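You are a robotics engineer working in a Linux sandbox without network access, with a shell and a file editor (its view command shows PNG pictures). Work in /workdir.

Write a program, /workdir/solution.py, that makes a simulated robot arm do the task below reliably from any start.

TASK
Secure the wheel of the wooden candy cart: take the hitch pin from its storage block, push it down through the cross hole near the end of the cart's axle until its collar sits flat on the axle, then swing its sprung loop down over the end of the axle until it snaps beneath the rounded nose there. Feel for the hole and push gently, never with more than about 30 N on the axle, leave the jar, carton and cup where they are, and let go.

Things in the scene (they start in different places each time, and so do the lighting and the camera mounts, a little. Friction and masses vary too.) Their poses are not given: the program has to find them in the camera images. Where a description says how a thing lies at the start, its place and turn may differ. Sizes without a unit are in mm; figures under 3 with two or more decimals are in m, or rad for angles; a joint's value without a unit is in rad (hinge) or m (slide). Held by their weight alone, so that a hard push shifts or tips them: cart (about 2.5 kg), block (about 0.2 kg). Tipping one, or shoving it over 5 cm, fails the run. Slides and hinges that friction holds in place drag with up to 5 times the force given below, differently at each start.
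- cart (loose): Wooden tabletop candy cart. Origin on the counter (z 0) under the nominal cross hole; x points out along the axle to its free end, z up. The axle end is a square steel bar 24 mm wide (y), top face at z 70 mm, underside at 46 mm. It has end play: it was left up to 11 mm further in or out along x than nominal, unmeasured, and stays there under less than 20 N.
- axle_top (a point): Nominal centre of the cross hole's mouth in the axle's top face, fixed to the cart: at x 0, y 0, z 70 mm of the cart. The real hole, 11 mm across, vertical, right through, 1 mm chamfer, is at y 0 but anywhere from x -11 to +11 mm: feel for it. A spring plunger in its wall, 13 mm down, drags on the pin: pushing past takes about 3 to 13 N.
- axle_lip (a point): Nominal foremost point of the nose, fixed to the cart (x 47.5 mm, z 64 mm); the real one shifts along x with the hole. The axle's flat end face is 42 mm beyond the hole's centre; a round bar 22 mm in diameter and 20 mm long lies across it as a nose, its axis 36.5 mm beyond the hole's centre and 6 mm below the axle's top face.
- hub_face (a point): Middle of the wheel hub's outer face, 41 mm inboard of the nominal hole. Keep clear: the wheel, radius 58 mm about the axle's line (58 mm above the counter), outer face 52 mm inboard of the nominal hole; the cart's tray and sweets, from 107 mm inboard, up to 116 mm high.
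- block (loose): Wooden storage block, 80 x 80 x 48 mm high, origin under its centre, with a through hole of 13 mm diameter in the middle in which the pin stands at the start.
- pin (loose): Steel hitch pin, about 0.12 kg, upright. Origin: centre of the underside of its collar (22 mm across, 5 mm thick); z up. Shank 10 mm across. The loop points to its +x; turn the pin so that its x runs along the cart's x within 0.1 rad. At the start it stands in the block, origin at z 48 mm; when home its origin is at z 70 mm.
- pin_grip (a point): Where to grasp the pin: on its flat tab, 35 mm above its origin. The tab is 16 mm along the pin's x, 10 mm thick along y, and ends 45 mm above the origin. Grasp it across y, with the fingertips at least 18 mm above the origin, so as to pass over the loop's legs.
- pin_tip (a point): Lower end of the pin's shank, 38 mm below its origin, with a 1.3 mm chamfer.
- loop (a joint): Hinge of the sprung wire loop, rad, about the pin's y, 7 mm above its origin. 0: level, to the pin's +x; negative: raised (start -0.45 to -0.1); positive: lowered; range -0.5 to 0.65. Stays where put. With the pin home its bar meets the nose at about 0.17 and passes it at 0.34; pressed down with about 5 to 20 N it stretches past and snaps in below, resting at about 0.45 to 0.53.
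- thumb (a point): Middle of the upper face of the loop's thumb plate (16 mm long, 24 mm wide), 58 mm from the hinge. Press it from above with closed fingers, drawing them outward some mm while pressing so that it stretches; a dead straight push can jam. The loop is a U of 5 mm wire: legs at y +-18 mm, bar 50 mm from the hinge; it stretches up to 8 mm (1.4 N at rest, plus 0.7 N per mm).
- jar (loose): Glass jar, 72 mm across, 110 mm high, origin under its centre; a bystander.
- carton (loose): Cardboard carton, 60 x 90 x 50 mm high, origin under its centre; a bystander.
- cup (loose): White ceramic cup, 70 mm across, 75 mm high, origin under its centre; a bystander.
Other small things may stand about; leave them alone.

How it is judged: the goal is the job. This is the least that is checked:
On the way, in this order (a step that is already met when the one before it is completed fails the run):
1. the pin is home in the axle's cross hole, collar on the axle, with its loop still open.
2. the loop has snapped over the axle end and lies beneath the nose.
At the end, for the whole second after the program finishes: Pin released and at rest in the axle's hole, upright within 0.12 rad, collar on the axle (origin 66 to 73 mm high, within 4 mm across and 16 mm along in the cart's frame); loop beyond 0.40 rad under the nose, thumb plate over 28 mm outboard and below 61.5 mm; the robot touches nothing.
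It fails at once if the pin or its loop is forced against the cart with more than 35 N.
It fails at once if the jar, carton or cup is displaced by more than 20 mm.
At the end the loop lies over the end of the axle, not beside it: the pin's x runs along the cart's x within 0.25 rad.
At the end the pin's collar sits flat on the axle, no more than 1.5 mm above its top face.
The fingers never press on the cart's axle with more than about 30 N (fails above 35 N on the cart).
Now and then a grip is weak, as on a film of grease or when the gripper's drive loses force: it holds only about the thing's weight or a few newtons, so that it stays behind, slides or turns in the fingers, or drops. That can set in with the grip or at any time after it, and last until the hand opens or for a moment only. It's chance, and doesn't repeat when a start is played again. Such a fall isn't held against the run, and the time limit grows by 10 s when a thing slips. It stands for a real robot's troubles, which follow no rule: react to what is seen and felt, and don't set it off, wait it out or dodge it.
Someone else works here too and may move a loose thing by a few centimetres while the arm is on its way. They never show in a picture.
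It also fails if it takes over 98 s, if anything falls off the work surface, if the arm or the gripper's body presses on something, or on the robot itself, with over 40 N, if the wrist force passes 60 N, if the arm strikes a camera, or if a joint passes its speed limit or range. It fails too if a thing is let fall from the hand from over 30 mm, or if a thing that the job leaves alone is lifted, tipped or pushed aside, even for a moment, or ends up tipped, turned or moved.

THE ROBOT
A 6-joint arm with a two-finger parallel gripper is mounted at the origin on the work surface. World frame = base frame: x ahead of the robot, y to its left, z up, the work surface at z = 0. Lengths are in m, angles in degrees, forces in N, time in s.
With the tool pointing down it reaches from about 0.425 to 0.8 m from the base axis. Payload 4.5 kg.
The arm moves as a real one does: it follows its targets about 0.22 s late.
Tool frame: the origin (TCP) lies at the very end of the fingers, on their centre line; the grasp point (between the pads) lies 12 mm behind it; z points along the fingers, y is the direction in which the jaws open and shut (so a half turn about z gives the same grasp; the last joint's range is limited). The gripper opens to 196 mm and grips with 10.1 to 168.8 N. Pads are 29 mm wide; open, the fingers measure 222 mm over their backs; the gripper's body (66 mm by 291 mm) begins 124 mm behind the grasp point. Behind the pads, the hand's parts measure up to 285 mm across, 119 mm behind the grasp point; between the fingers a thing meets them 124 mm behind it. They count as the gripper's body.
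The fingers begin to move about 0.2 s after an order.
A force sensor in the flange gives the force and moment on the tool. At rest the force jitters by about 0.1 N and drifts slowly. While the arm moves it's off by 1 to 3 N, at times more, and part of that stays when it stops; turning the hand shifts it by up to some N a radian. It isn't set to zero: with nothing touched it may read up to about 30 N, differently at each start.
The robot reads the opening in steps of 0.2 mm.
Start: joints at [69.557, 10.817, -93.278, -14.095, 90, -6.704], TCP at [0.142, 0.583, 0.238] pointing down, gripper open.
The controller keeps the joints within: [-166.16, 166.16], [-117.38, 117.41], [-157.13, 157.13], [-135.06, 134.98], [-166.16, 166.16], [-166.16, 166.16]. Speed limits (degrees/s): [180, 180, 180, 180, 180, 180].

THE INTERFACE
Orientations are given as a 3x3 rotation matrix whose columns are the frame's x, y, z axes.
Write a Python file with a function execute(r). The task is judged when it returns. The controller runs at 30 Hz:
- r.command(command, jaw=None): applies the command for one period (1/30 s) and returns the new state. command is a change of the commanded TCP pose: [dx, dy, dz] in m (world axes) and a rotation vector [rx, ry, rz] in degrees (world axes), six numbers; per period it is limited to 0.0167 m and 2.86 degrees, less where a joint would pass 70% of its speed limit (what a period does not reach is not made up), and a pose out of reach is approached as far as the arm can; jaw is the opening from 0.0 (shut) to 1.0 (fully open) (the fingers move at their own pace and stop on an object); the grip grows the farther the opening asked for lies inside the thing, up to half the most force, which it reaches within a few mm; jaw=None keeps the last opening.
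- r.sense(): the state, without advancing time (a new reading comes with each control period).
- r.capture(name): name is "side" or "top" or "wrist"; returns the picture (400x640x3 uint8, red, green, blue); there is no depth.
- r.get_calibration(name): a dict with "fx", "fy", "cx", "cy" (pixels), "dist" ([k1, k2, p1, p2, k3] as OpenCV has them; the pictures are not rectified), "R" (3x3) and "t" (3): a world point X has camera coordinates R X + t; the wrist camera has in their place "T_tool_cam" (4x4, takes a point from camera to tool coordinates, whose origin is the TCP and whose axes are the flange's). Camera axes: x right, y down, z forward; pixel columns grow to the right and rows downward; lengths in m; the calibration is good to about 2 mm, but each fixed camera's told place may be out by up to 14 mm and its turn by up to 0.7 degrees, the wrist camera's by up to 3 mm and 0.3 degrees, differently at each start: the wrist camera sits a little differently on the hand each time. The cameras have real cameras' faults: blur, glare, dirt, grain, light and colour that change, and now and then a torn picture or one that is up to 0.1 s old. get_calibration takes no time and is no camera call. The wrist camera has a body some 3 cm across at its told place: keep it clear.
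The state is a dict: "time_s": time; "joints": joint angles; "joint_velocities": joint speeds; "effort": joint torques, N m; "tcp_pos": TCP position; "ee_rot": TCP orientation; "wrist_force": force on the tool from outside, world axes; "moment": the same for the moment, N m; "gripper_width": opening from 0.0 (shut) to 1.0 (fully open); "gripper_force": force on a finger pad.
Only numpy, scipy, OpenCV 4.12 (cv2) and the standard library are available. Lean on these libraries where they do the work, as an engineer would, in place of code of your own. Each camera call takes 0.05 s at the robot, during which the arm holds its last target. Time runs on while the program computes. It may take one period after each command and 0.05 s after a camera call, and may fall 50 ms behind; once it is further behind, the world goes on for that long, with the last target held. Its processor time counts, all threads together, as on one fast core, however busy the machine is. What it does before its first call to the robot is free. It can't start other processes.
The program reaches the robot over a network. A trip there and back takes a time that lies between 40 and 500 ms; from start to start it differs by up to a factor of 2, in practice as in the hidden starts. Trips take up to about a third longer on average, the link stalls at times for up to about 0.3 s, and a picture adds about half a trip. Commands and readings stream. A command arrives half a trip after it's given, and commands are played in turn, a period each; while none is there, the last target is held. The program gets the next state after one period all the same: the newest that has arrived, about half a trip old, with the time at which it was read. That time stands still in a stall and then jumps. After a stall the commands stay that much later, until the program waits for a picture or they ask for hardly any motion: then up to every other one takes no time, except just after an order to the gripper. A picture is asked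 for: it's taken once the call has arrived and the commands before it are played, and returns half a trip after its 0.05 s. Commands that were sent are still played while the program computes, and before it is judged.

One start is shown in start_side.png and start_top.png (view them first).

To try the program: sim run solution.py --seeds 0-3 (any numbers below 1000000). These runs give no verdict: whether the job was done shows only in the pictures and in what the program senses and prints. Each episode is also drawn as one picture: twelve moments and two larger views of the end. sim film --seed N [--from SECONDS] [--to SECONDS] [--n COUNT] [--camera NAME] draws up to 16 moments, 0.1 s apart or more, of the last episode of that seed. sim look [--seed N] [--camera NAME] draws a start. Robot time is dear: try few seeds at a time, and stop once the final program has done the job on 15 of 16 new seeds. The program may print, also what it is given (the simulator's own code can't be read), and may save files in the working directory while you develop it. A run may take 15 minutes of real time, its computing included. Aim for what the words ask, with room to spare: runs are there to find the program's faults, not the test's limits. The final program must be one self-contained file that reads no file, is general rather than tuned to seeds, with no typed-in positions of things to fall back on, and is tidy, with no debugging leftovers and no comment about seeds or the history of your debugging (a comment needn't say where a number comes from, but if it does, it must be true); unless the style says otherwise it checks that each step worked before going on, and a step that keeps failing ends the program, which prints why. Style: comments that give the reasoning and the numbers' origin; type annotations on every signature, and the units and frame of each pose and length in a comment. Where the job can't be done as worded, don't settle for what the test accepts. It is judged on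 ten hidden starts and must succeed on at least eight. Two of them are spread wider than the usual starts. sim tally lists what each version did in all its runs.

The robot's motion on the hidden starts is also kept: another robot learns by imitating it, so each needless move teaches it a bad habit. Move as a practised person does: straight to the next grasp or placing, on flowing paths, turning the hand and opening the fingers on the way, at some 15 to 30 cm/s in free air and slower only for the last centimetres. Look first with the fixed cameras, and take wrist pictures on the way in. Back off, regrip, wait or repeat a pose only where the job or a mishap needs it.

View /workdir/start_side.png

View /workdir/start_top.png

```bash
cd /workdir; ls -la; sim --help; sim run --help; sim look --help; sim film --help; nproc; python3 -c "import matplotlib; print(matplotlib.__version__)"; python3 --version
```

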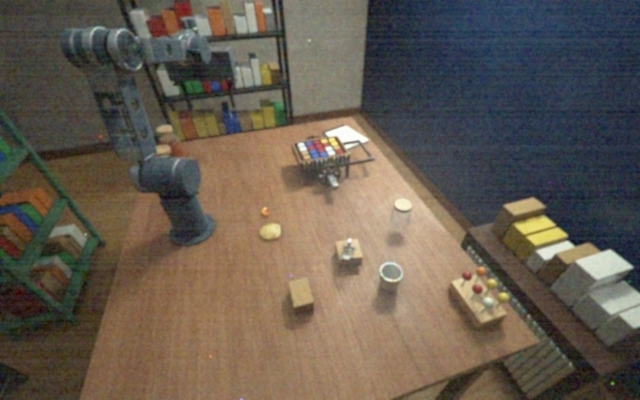

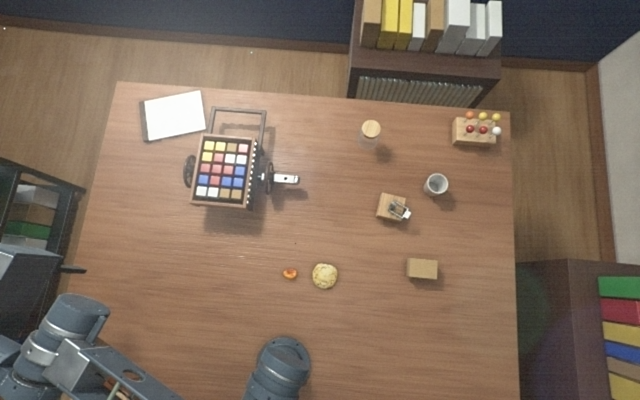

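```text
total 696
drwxr-xr-x  3 agent agent   4096 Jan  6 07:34 .
drwxr-xr-x 23 root  root    4096 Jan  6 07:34 ..
drwxr-xr-x  2 agent agent   4096 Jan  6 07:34 pics
-rw-r--r--  1 agent agent 383056 Jan  1  1970 start_side.png
-rw-r--r--  1 agent agent 312843 Jan  1  1970 start_top.png
usage: sim [-h] {run,look,film,tally} ...

positional arguments:
  {run,look,film,tally}

options:
  -h, --help            show this help message and exit
usage: sim run [-h] [--seeds SEEDS] [--film] program

positional arguments:
  program

options:
  -h, --help     show this help message and exit
  --seeds SEEDS
  --film
usage: sim look [-h] [--seed SEED] [--camera CAMERA]

options:
  -h, --help       show this help message and exit
  --seed SEED
  --camera CAMERA
usage: sim film [-h] [--seed SEED] [--from START] [--to STOP] [--n N]
                [--camera CAMERA]

options:
  -h, --help       show this help message and exit
  --seed SEED
  --from START
  --to STOP
  --n N
  --camera CAMERA
4
Python 3.13.15
Traceback (most recent call last):
  File "<string>", line 1, in <module>
    import matplotlib; print(matplotlib.__version__)
    ^^^^^^^^^^^^^^^^^
ModuleNotFoundError: No module named 'matplotlib'
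```

```bash
cd /workdir; for s in 0 1 2 3 4 5; do sim look --seed $s --camera top; done; sim look --seed 0 --camera wrist; sim look --seed 0; ls pics; sim tally
```

```text
picture: /workdir/pics/look_1.png
picture: /workdir/pics/look_2.png
picture: /workdir/pics/look_3.png
picture: /workdir/pics/look_4.png
picture: /workdir/pics/look_5.png
picture: /workdir/pics/look_6.png
picture: /workdir/pics/look_7.png
picture: /workdir/pics/look_8.png
look_1.png
look_2.png
look_3.png
look_4.png
look_5.png
look_6.png
look_7.png
look_8.png
no runs yet
```

```bash
cd /workdir; python3 -c "
import cv2,numpy as np
I=[cv2.imread(f'pics/look_{i}.png') for i in range(1,9)]
print([i.shape for i in I])
cv2.imwrite('m.png',np.vstack([np.hstack(I[i:i+2]) for i in (0,2,4)]))
"
```

View /workdir/m.png

View /workdir/pics/look_7.png

```text
[(400, 640, 3), (400, 640, 3), (400, 640, 3), (400, 640, 3), (400, 640, 3), (400, 640, 3), (400, 640, 3), (400, 640, 3)]
```

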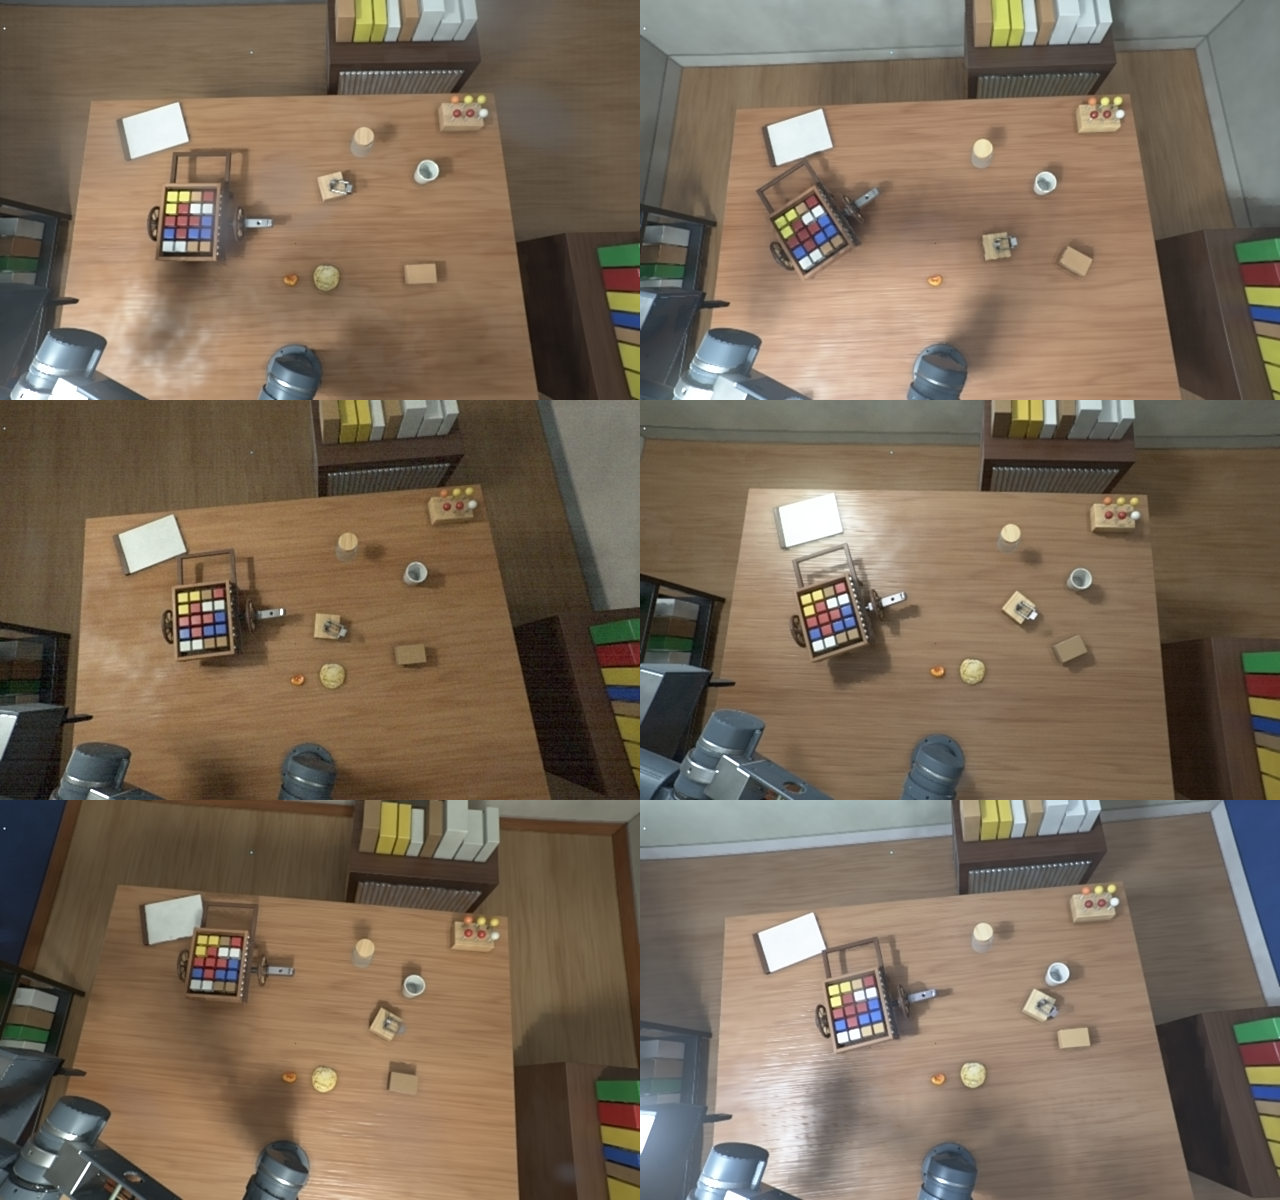

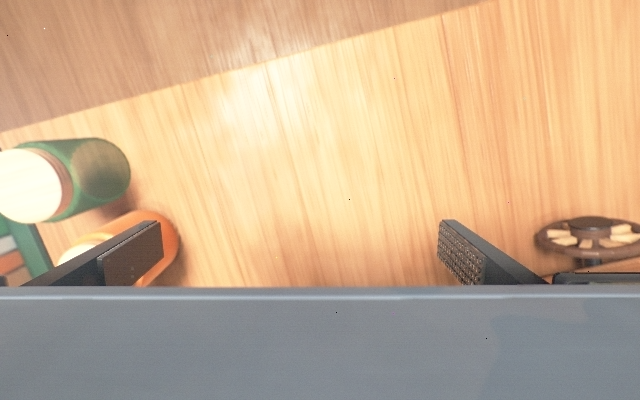

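```bash
cd /workdir; cat > probe.py <<'E'
import numpy as np, cv2, pickle, time, os, glob
def execute(r):
    d={}
    for n in ('top','side'):
        d[n]=(r.capture(n),r.get_calibration(n))
    k=len(glob.glob('d/fix_*.pkl'))
    pickle.dump(d,open(f'd/fix_{time.time():.3f}.pkl','wb'))
    print(f'{time.time():.3f}', r.sense()['time_s'])
E
sim run probe.py --seeds 0-23 | grep -A1 -E "^seed .*ran|printed" | grep -vE "peaks|printed|--" | paste - - ; ls d
```

```text
seed 0: ran (1.6 s)	    1799220991.255 0.2667
seed 1: ran (1.65 s)	    1799220998.520 0.3083
seed 2: ran (1.65 s)	    1799220996.647 0.3083
seed 3: ran (1.57 s)	    1799220997.315 0.2417
seed 4: ran (1.64 s)	    1799221001.319 0.3
seed 5: ran (1.68 s)	    1799221005.356 0.3417
seed 6: ran (1.71 s)	    1799221007.422 0.3583
seed 7: ran (1.57 s)	    1799221009.080 0.2417
seed 8: ran (1.7 s)	    1799221011.660 0.35
seed 9: ran (1.7 s)	    1799221015.082 0.35
seed 10: ran (1.66 s)	    1799221017.112 0.3167
seed 11: ran (1.66 s)	    1799221019.201 0.3167
seed 12: ran (1.57 s)	    1799221021.194 0.25
seed 13: ran (1.69 s)	    1799221023.627 0.3417
seed 14: ran (1.56 s)	    1799221025.254 0.2333
seed 15: ran (1.61 s)	    1799221027.838 0.275
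seed 16: ran (1.65 s)	    1799221030.131 0.3083
seed 17: ran (1.59 s)	    1799221032.434 0.2583
seed 18: ran (1.62 s)	    1799221033.506 0.2833
seed 19: ran (1.65 s)	    1799221035.431 0.3083
seed 20: ran (1.67 s)	    1799221038.346 0.3333
seed 21: ran (1.7 s)	    1799221040.001 0.35
seed 22: ran (1.7 s)	    1799221041.371 0.35
seed 23: ran (1.63 s)	    1799221043.181 0.3
fix_1799220991.217.pkl
fix_1799220996.602.pkl
fix_1799220997.269.pkl
fix_1799220998.488.pkl
fix_1799221001.316.pkl
fix_1799221005.339.pkl
fix_1799221007.420.pkl
fix_1799221009.076.pkl
fix_1799221011.655.pkl
fix_1799221015.079.pkl
fix_1799221017.110.pkl
fix_1799221019.199.pkl
fix_1799221021.183.pkl
fix_1799221023.623.pkl
fix_1799221025.219.pkl
fix_1799221027.835.pkl
fix_1799221030.128.pkl
fix_1799221032.431.pkl
fix_1799221033.504.pkl
fix_1799221035.428.pkl
fix_1799221038.344.pkl
fix_1799221039.987.pkl
fix_1799221041.369.pkl
fix_1799221043.178.pkl
```

```bash
cd /workdir; python3 - <<'E'
import glob,os
f=sorted(glob.glob('d/fix_*'))
order=[0,2,3,1]+list(range(4,24))
for a,s in zip(f,order): os.rename(a,f'd/fx{s}.pkl')
E
cat > u.py <<'E'
import numpy as np, cv2, pickle
def proj(c,X):
    P=X@c['R'].T+c['t']; x=P[...,0]/P[...,2]; y=P[...,1]/P[...,2]
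    k1,k2,p1,p2,k3=c['dist']; r=x*x+y*y; g=1+r*(k1+r*(k2+r*k3))
    return np.stack([c['fx']*(x*g+2*p1*x*y+p2*(r+2*x*x))+c['cx'],c['fy']*(y*g+p1*(r+2*y*y)+2*p2*x*y)+c['cy']],-1)
def ortho(im,c,z,x0,x1,y0,y1,res):
    X,Y=np.meshgrid(np.arange(x1,x0,-res),np.arange(y1,y0,-res),indexing='ij')
    uv=proj(c,np.stack([X,Y,0*X+z],-1)).astype(np.float32)
    return cv2.remap(im,uv[...,0],uv[...,1],cv2.INTER_CUBIC)
E
python3 - <<'E'
from u import *
T=[]
for s in range(24):
    im,c=pickle.load(open(f'd/fx{s}.pkl','rb'))['top']
    o=ortho(im,c,0.08,0.25,0.9,-0.4,0.6,0.002)[:325,:500,::-1].copy()
    cv2.putText(o,str(s),(5,20),0,0.7,(0,255,0),2);T.append(o)
cv2.imwrite('m.png',np.vstack([np.hstack(T[i:i+4]) for i in range(0,24,4)]))
im,c=pickle.load(open(f'd/fx3.pkl','rb'))['top']
cv2.imwrite('m2.png',ortho(im,c,0.08,0.35,0.8,-0.3,0.5,0.0005)[...,::-1])
E
```

View /workdir/m.png

View /workdir/m2.png

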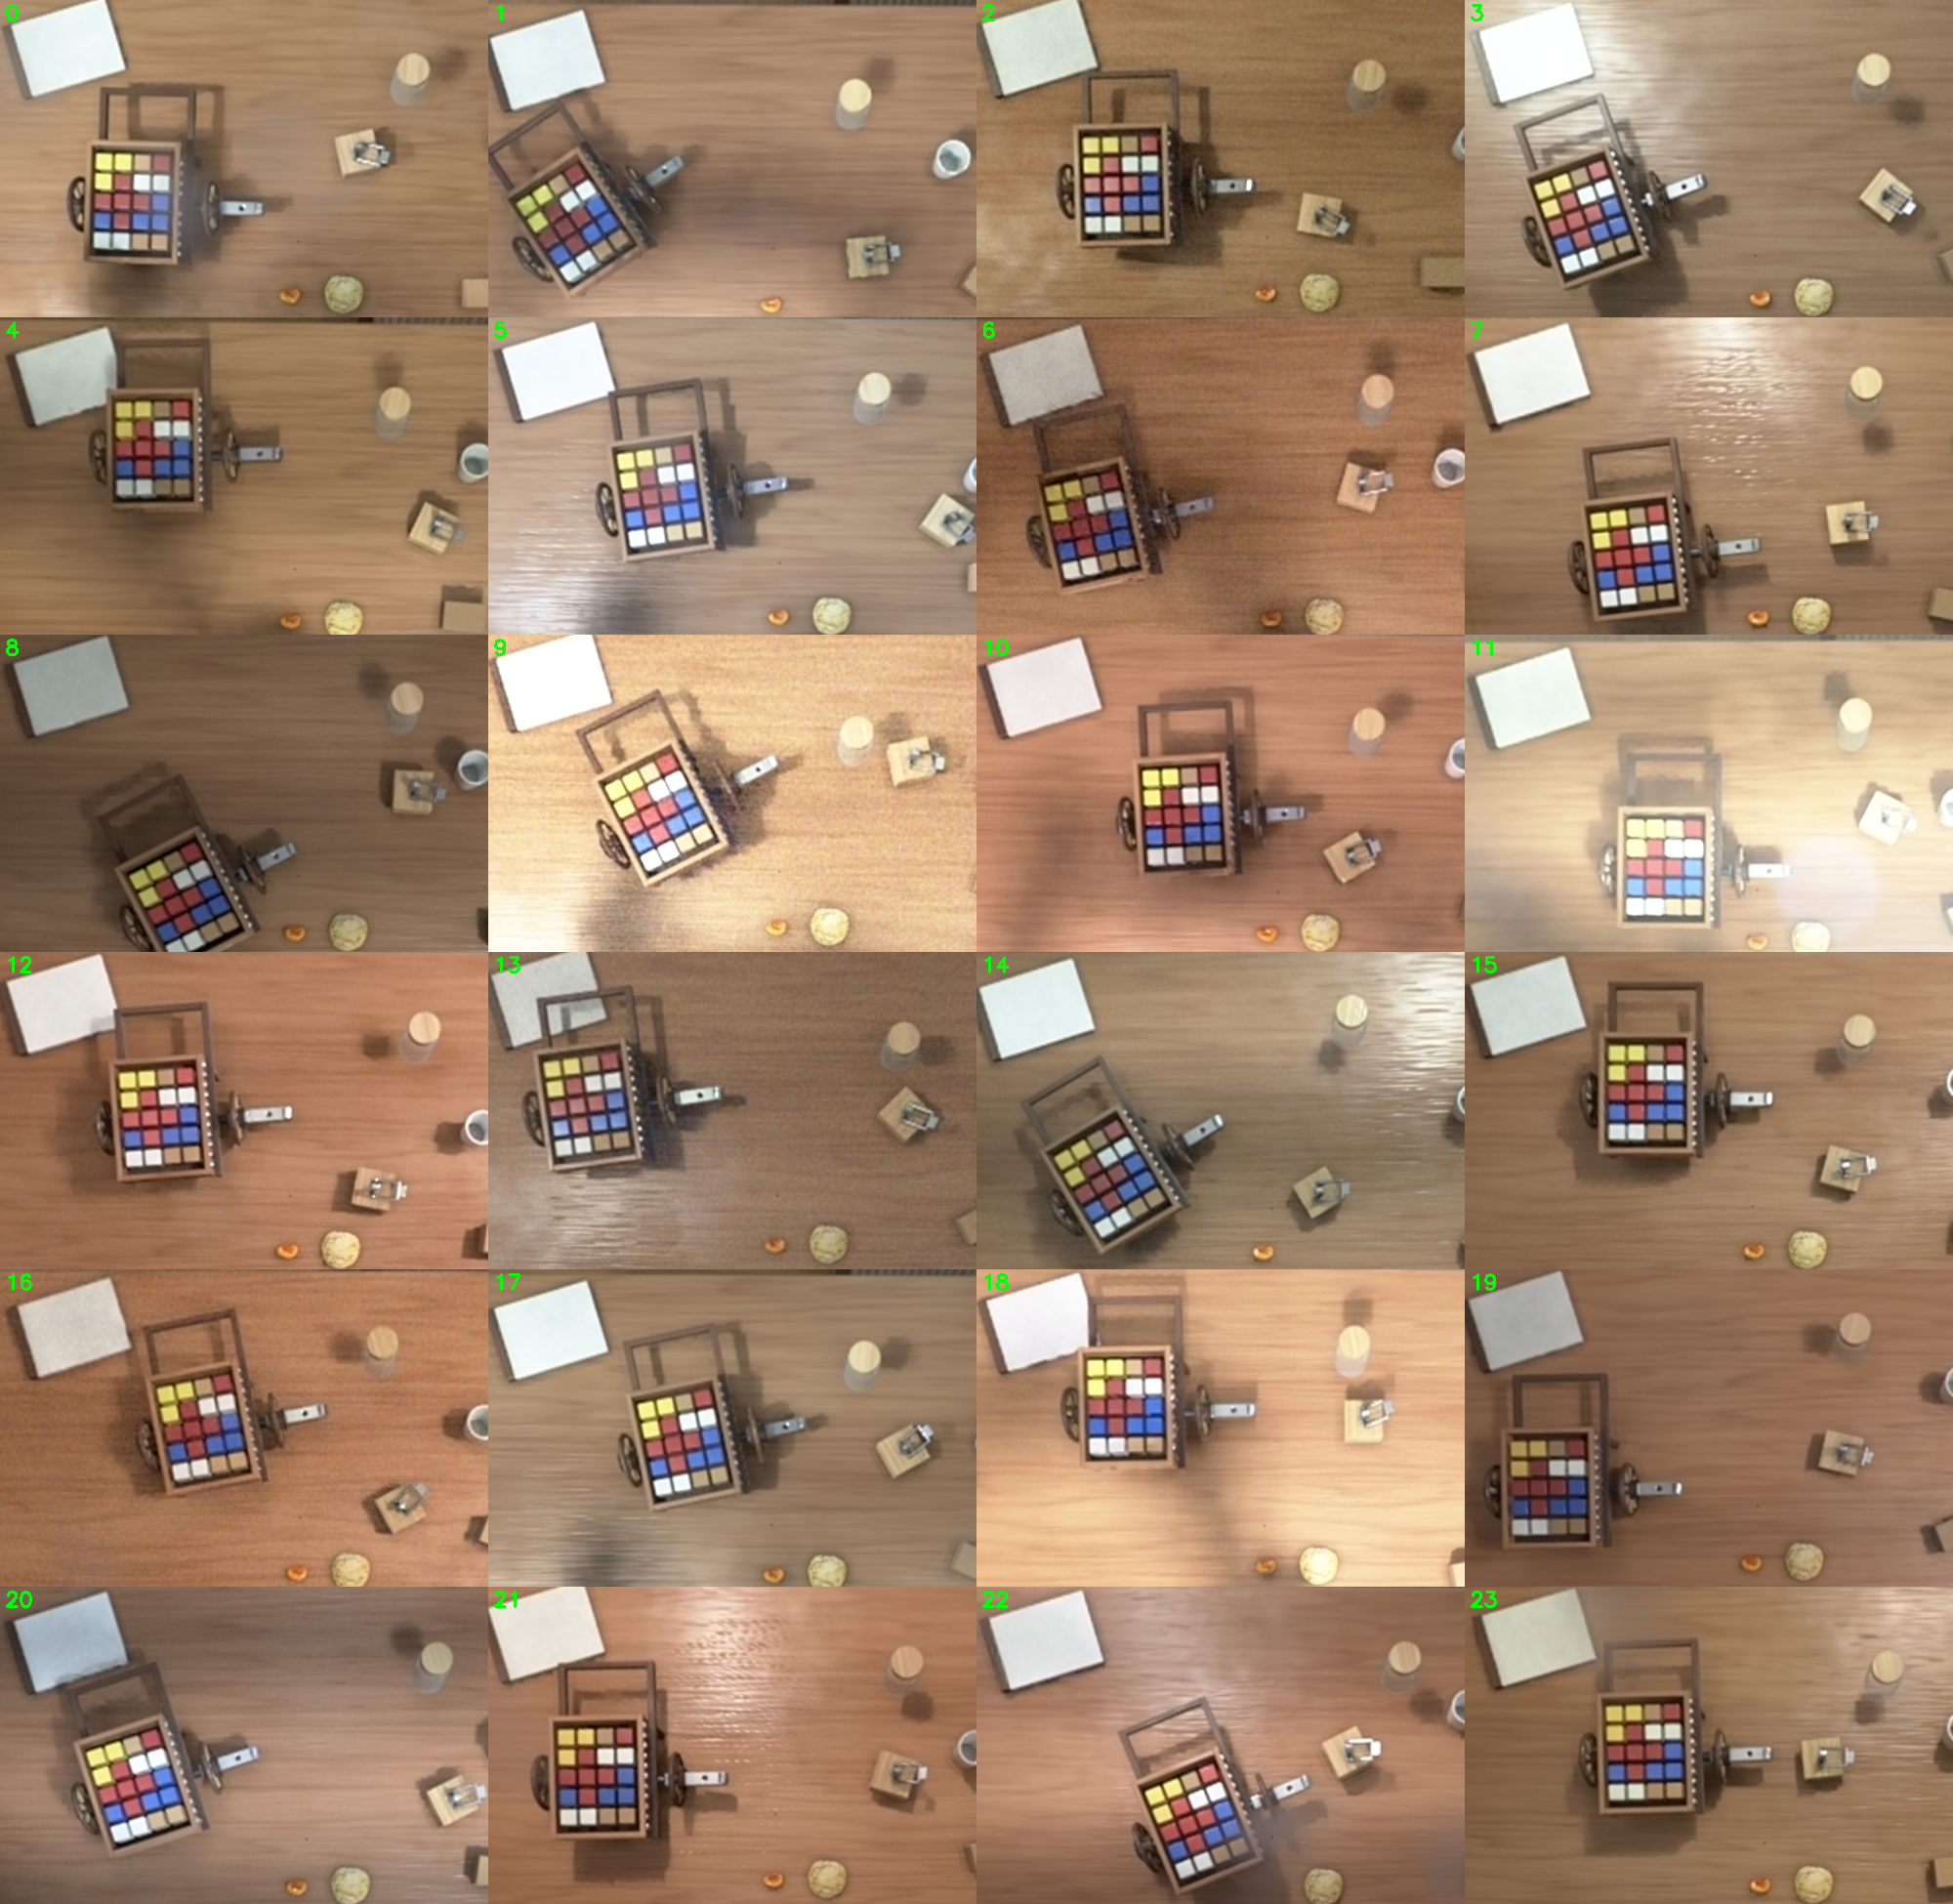

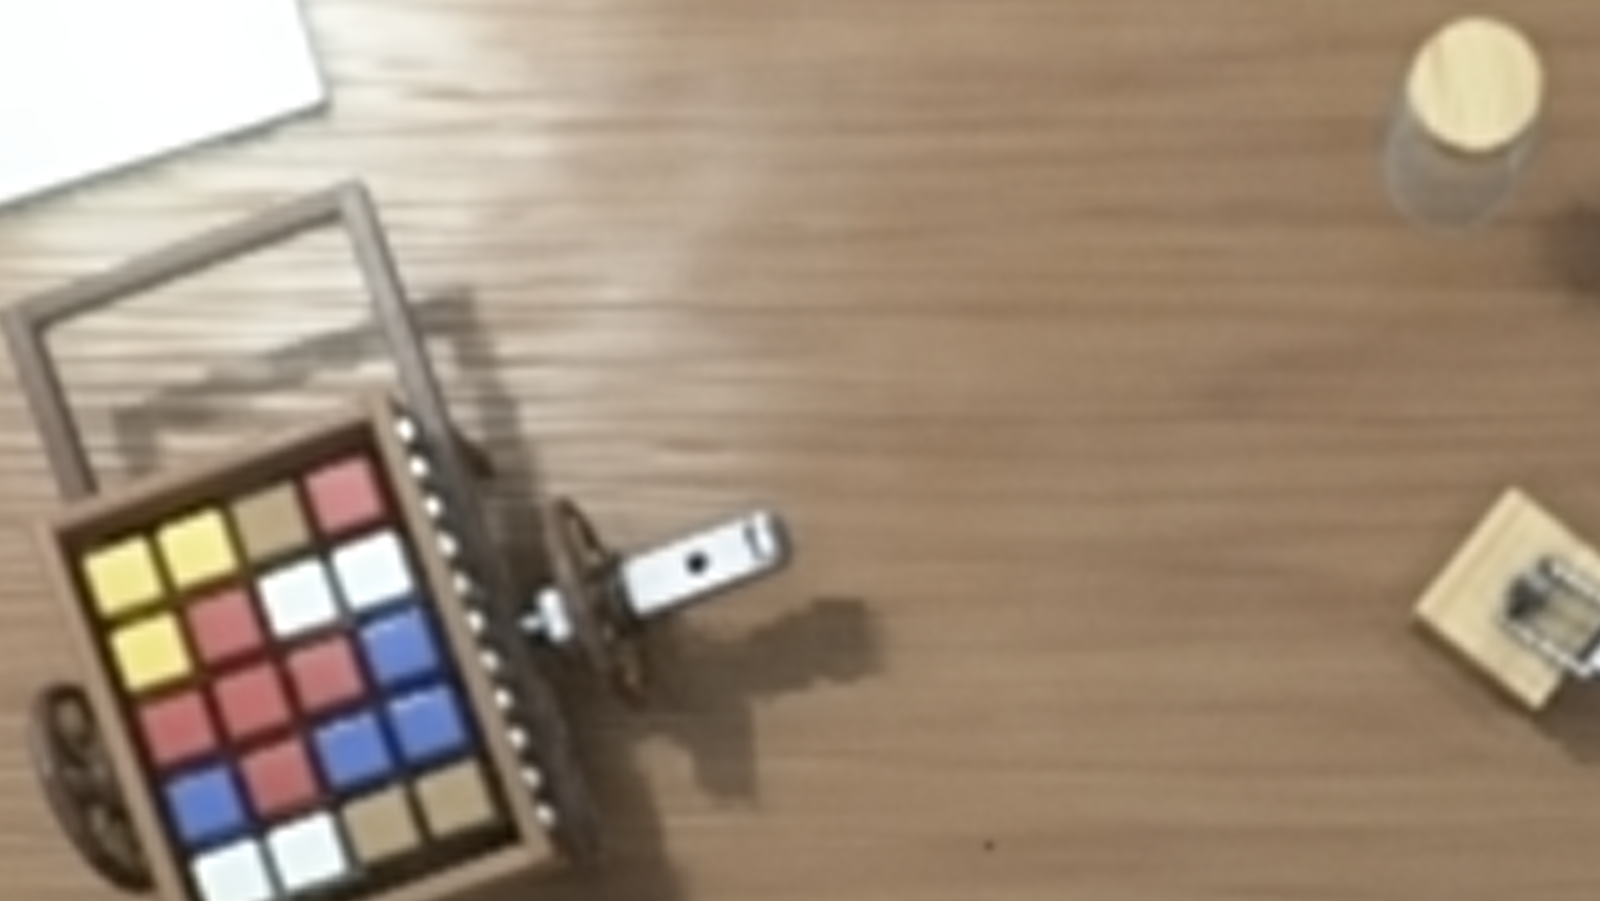

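```bash
cd /workdir; cat > pb.py <<'E'
import numpy as np, cv2, pickle
np.set_printoptions(precision=4,suppress=True,linewidth=160)
class A:
    def __init__(s,r):
        s.r=r; st=r.sense(); s.p=st['tcp_pos'].copy(); s.yaw=np.degrees(np.arctan2(st['ee_rot'][1,0],st['ee_rot'][0,0])); s.pics=[]; s.st=st
    def go(s,p,yaw=None,jaw=None,v=0.2,log=False):
        p=np.array(p,float); yaw=s.yaw if yaw is None else yaw
        n=int(max(np.linalg.norm(p-s.p)/v,abs(yaw-s.yaw)/50)*30)+2
        u=np.diff((1-np.cos(np.linspace(0,np.pi,n+1)))/2) if not log else np.ones(n)/n
        for k in u:
            s.st=s.r.command([*((p-s.p)*k),0,0,(yaw-s.yaw)*k],jaw=jaw)
            if log: s.pr()
        s.p=p; s.yaw=yaw
    def pr(s): print(round(s.st['time_s'],3),s.st['tcp_pos'],s.st['wrist_force'].round(2),s.st['moment'].round(3),round(s.st['gripper_width']*196,1),round(s.st['gripper_force'],1))
    def wait(s,n,jaw=None,log=False):
        for i in range(n):
            s.st=s.r.command([0]*6,jaw=jaw)
            if log: s.pr()
    def pic(s):
        s.wait(18); im=s.r.capture('wrist'); st=s.r.sense(); s.pics.append((im,st,s.r.get_calibration('wrist'))); print('pic',len(s.pics)-1,s.p,st['tcp_pos'],st['ee_rot'][:,2],st['joints'])
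E
cat pb.py > probe.py; cat >> probe.py <<'E'
def execute(r):
    a=A(r)
    a.go([.5185,.1515,.17],110,jaw=.2); a.pic()
    a.go([.5185,.1515,.115]); a.pic()
    a.go([.5,-.27,.16],55); a.pic()
    a.go([.5,-.27,.11]); a.pic()
    a.go([.5,-.27,.16],-125); a.pic()
    a.go([.5,-.27,.11]); a.pic()
    a.go([.5185,.1515,.17],-70); a.pic()
    a.go([.5185,.1515,.115]); a.pic()
    pickle.dump(a.pics,open('d/w3.pkl','wb'))
E
sim run probe.py --seeds 3; python3 - <<'E'
from u import *
P=pickle.load(open('d/w3.pkl','rb'))
I=[p[0][...,::-1] for p in P]
cv2.imwrite('m.png',np.vstack([np.hstack(I[i:i+2]) for i in range(0,8,2)]))
E
```

View /workdir/m.png

```text
seed 3: ran (19.4 s)
  peaks (forces smoothed over 0.04 s; joint_speed as a share of its limit): {'wrist_N': 2.96, 'joint_speed': 0.43}; upsets: ['cart was moved 25 mm at 4.1 s']
  printed:
    pic 0 [0.5185 0.1515 0.17  ] [0.5185 0.1517 0.1704] [ 0.  0. -1.] [   8.8553    5.8894 -112.6529  -28.5424   90.     -101.1489]
    pic 1 [0.5185 0.1515 0.115 ] [0.5187 0.1516 0.1157] [ 0.0004  0.0001 -1.    ] [   8.8465   11.1192 -118.53    -39.6747   90.0002 -101.151 ]
    pic 2 [ 0.5  -0.27  0.16] [ 0.5001 -0.2698  0.1604] [-0.  0. -1.] [ -35.4285   10.7253 -108.9687  -29.6926   90.0004  -90.4374]
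    pic 3 [ 0.5  -0.27  0.11] [ 0.5002 -0.27    0.1107] [ 0.0003 -0.0002 -1.    ] [ -35.4395   15.3769 -113.9408  -39.339    90.0005  -90.4369]
    pic 4 [ 0.5  -0.27  0.16] [ 0.5    -0.2699  0.1604] [-0.  0. -1.] [ -35.4395   10.7304 -108.9671  -29.695    90.0004   89.5607]
    pic 5 [ 0.5  -0.27  0.11] [ 0.5002 -0.27    0.1107] [ 0.0004 -0.0003 -1.    ] [ -35.44     15.3694 -113.9417  -39.3397   90.0005   89.5636]
    pic 6 [0.5185 0.1515 0.17  ] [0.5185 0.1515 0.1704] [-0.  0. -1.] [   8.8396    5.8916 -112.6552  -28.5452   90.0004   78.8497]
    pic 7 [0.5185 0.1515 0.115 ] [0.5187 0.1517 0.1157] [ 0.0003  0.0001 -1.    ] [   8.85     11.119  -118.5305  -39.6697   90.0002   78.8492]
seed 3 drawn, picture: /workdir/pics/film_26_3.png
1 run
```

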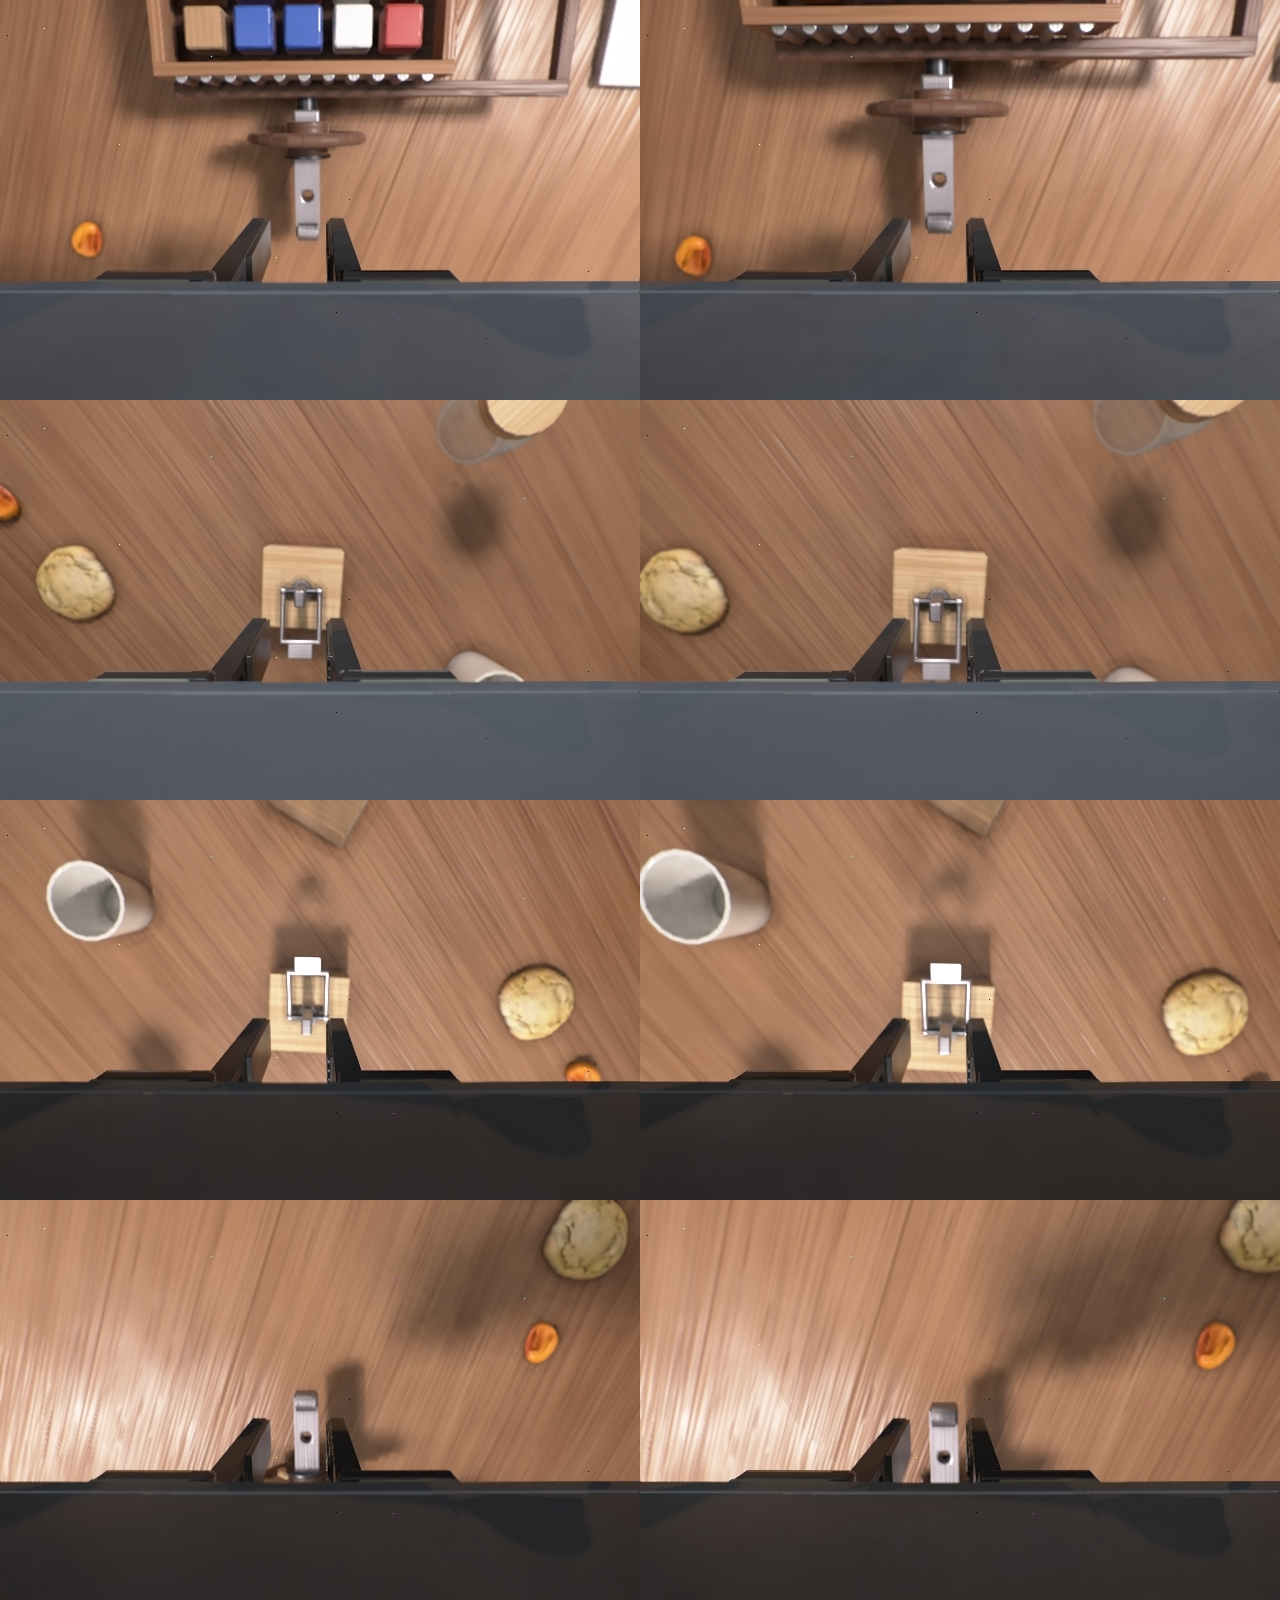

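```bash
cd /workdir; python3 - <<'E'
from u import *
P=pickle.load(open('d/w3.pkl','rb'))
def z(i,u,v): return cv2.resize(P[i][0][v-75:v+75,u-65:u+65,::-1],None,fx=5,fy=5,interpolation=cv2.INTER_CUBIC)
cv2.imwrite('m.png',np.vstack([np.hstack([z(1,300,170),z(2,300,210),z(3,300,215)]),np.hstack([z(7,300,230),z(4,305,200),z(5,305,215)])]))
im=cv2.imread('start_top.png');cv2.imwrite('m2.png',cv2.resize(im[90:240,170:450],None,fx=4,fy=4,interpolation=cv2.INTER_CUBIC))
E
```

View /workdir/m.png

View /workdir/m2.png

View /workdir/pics/film_26_3.png

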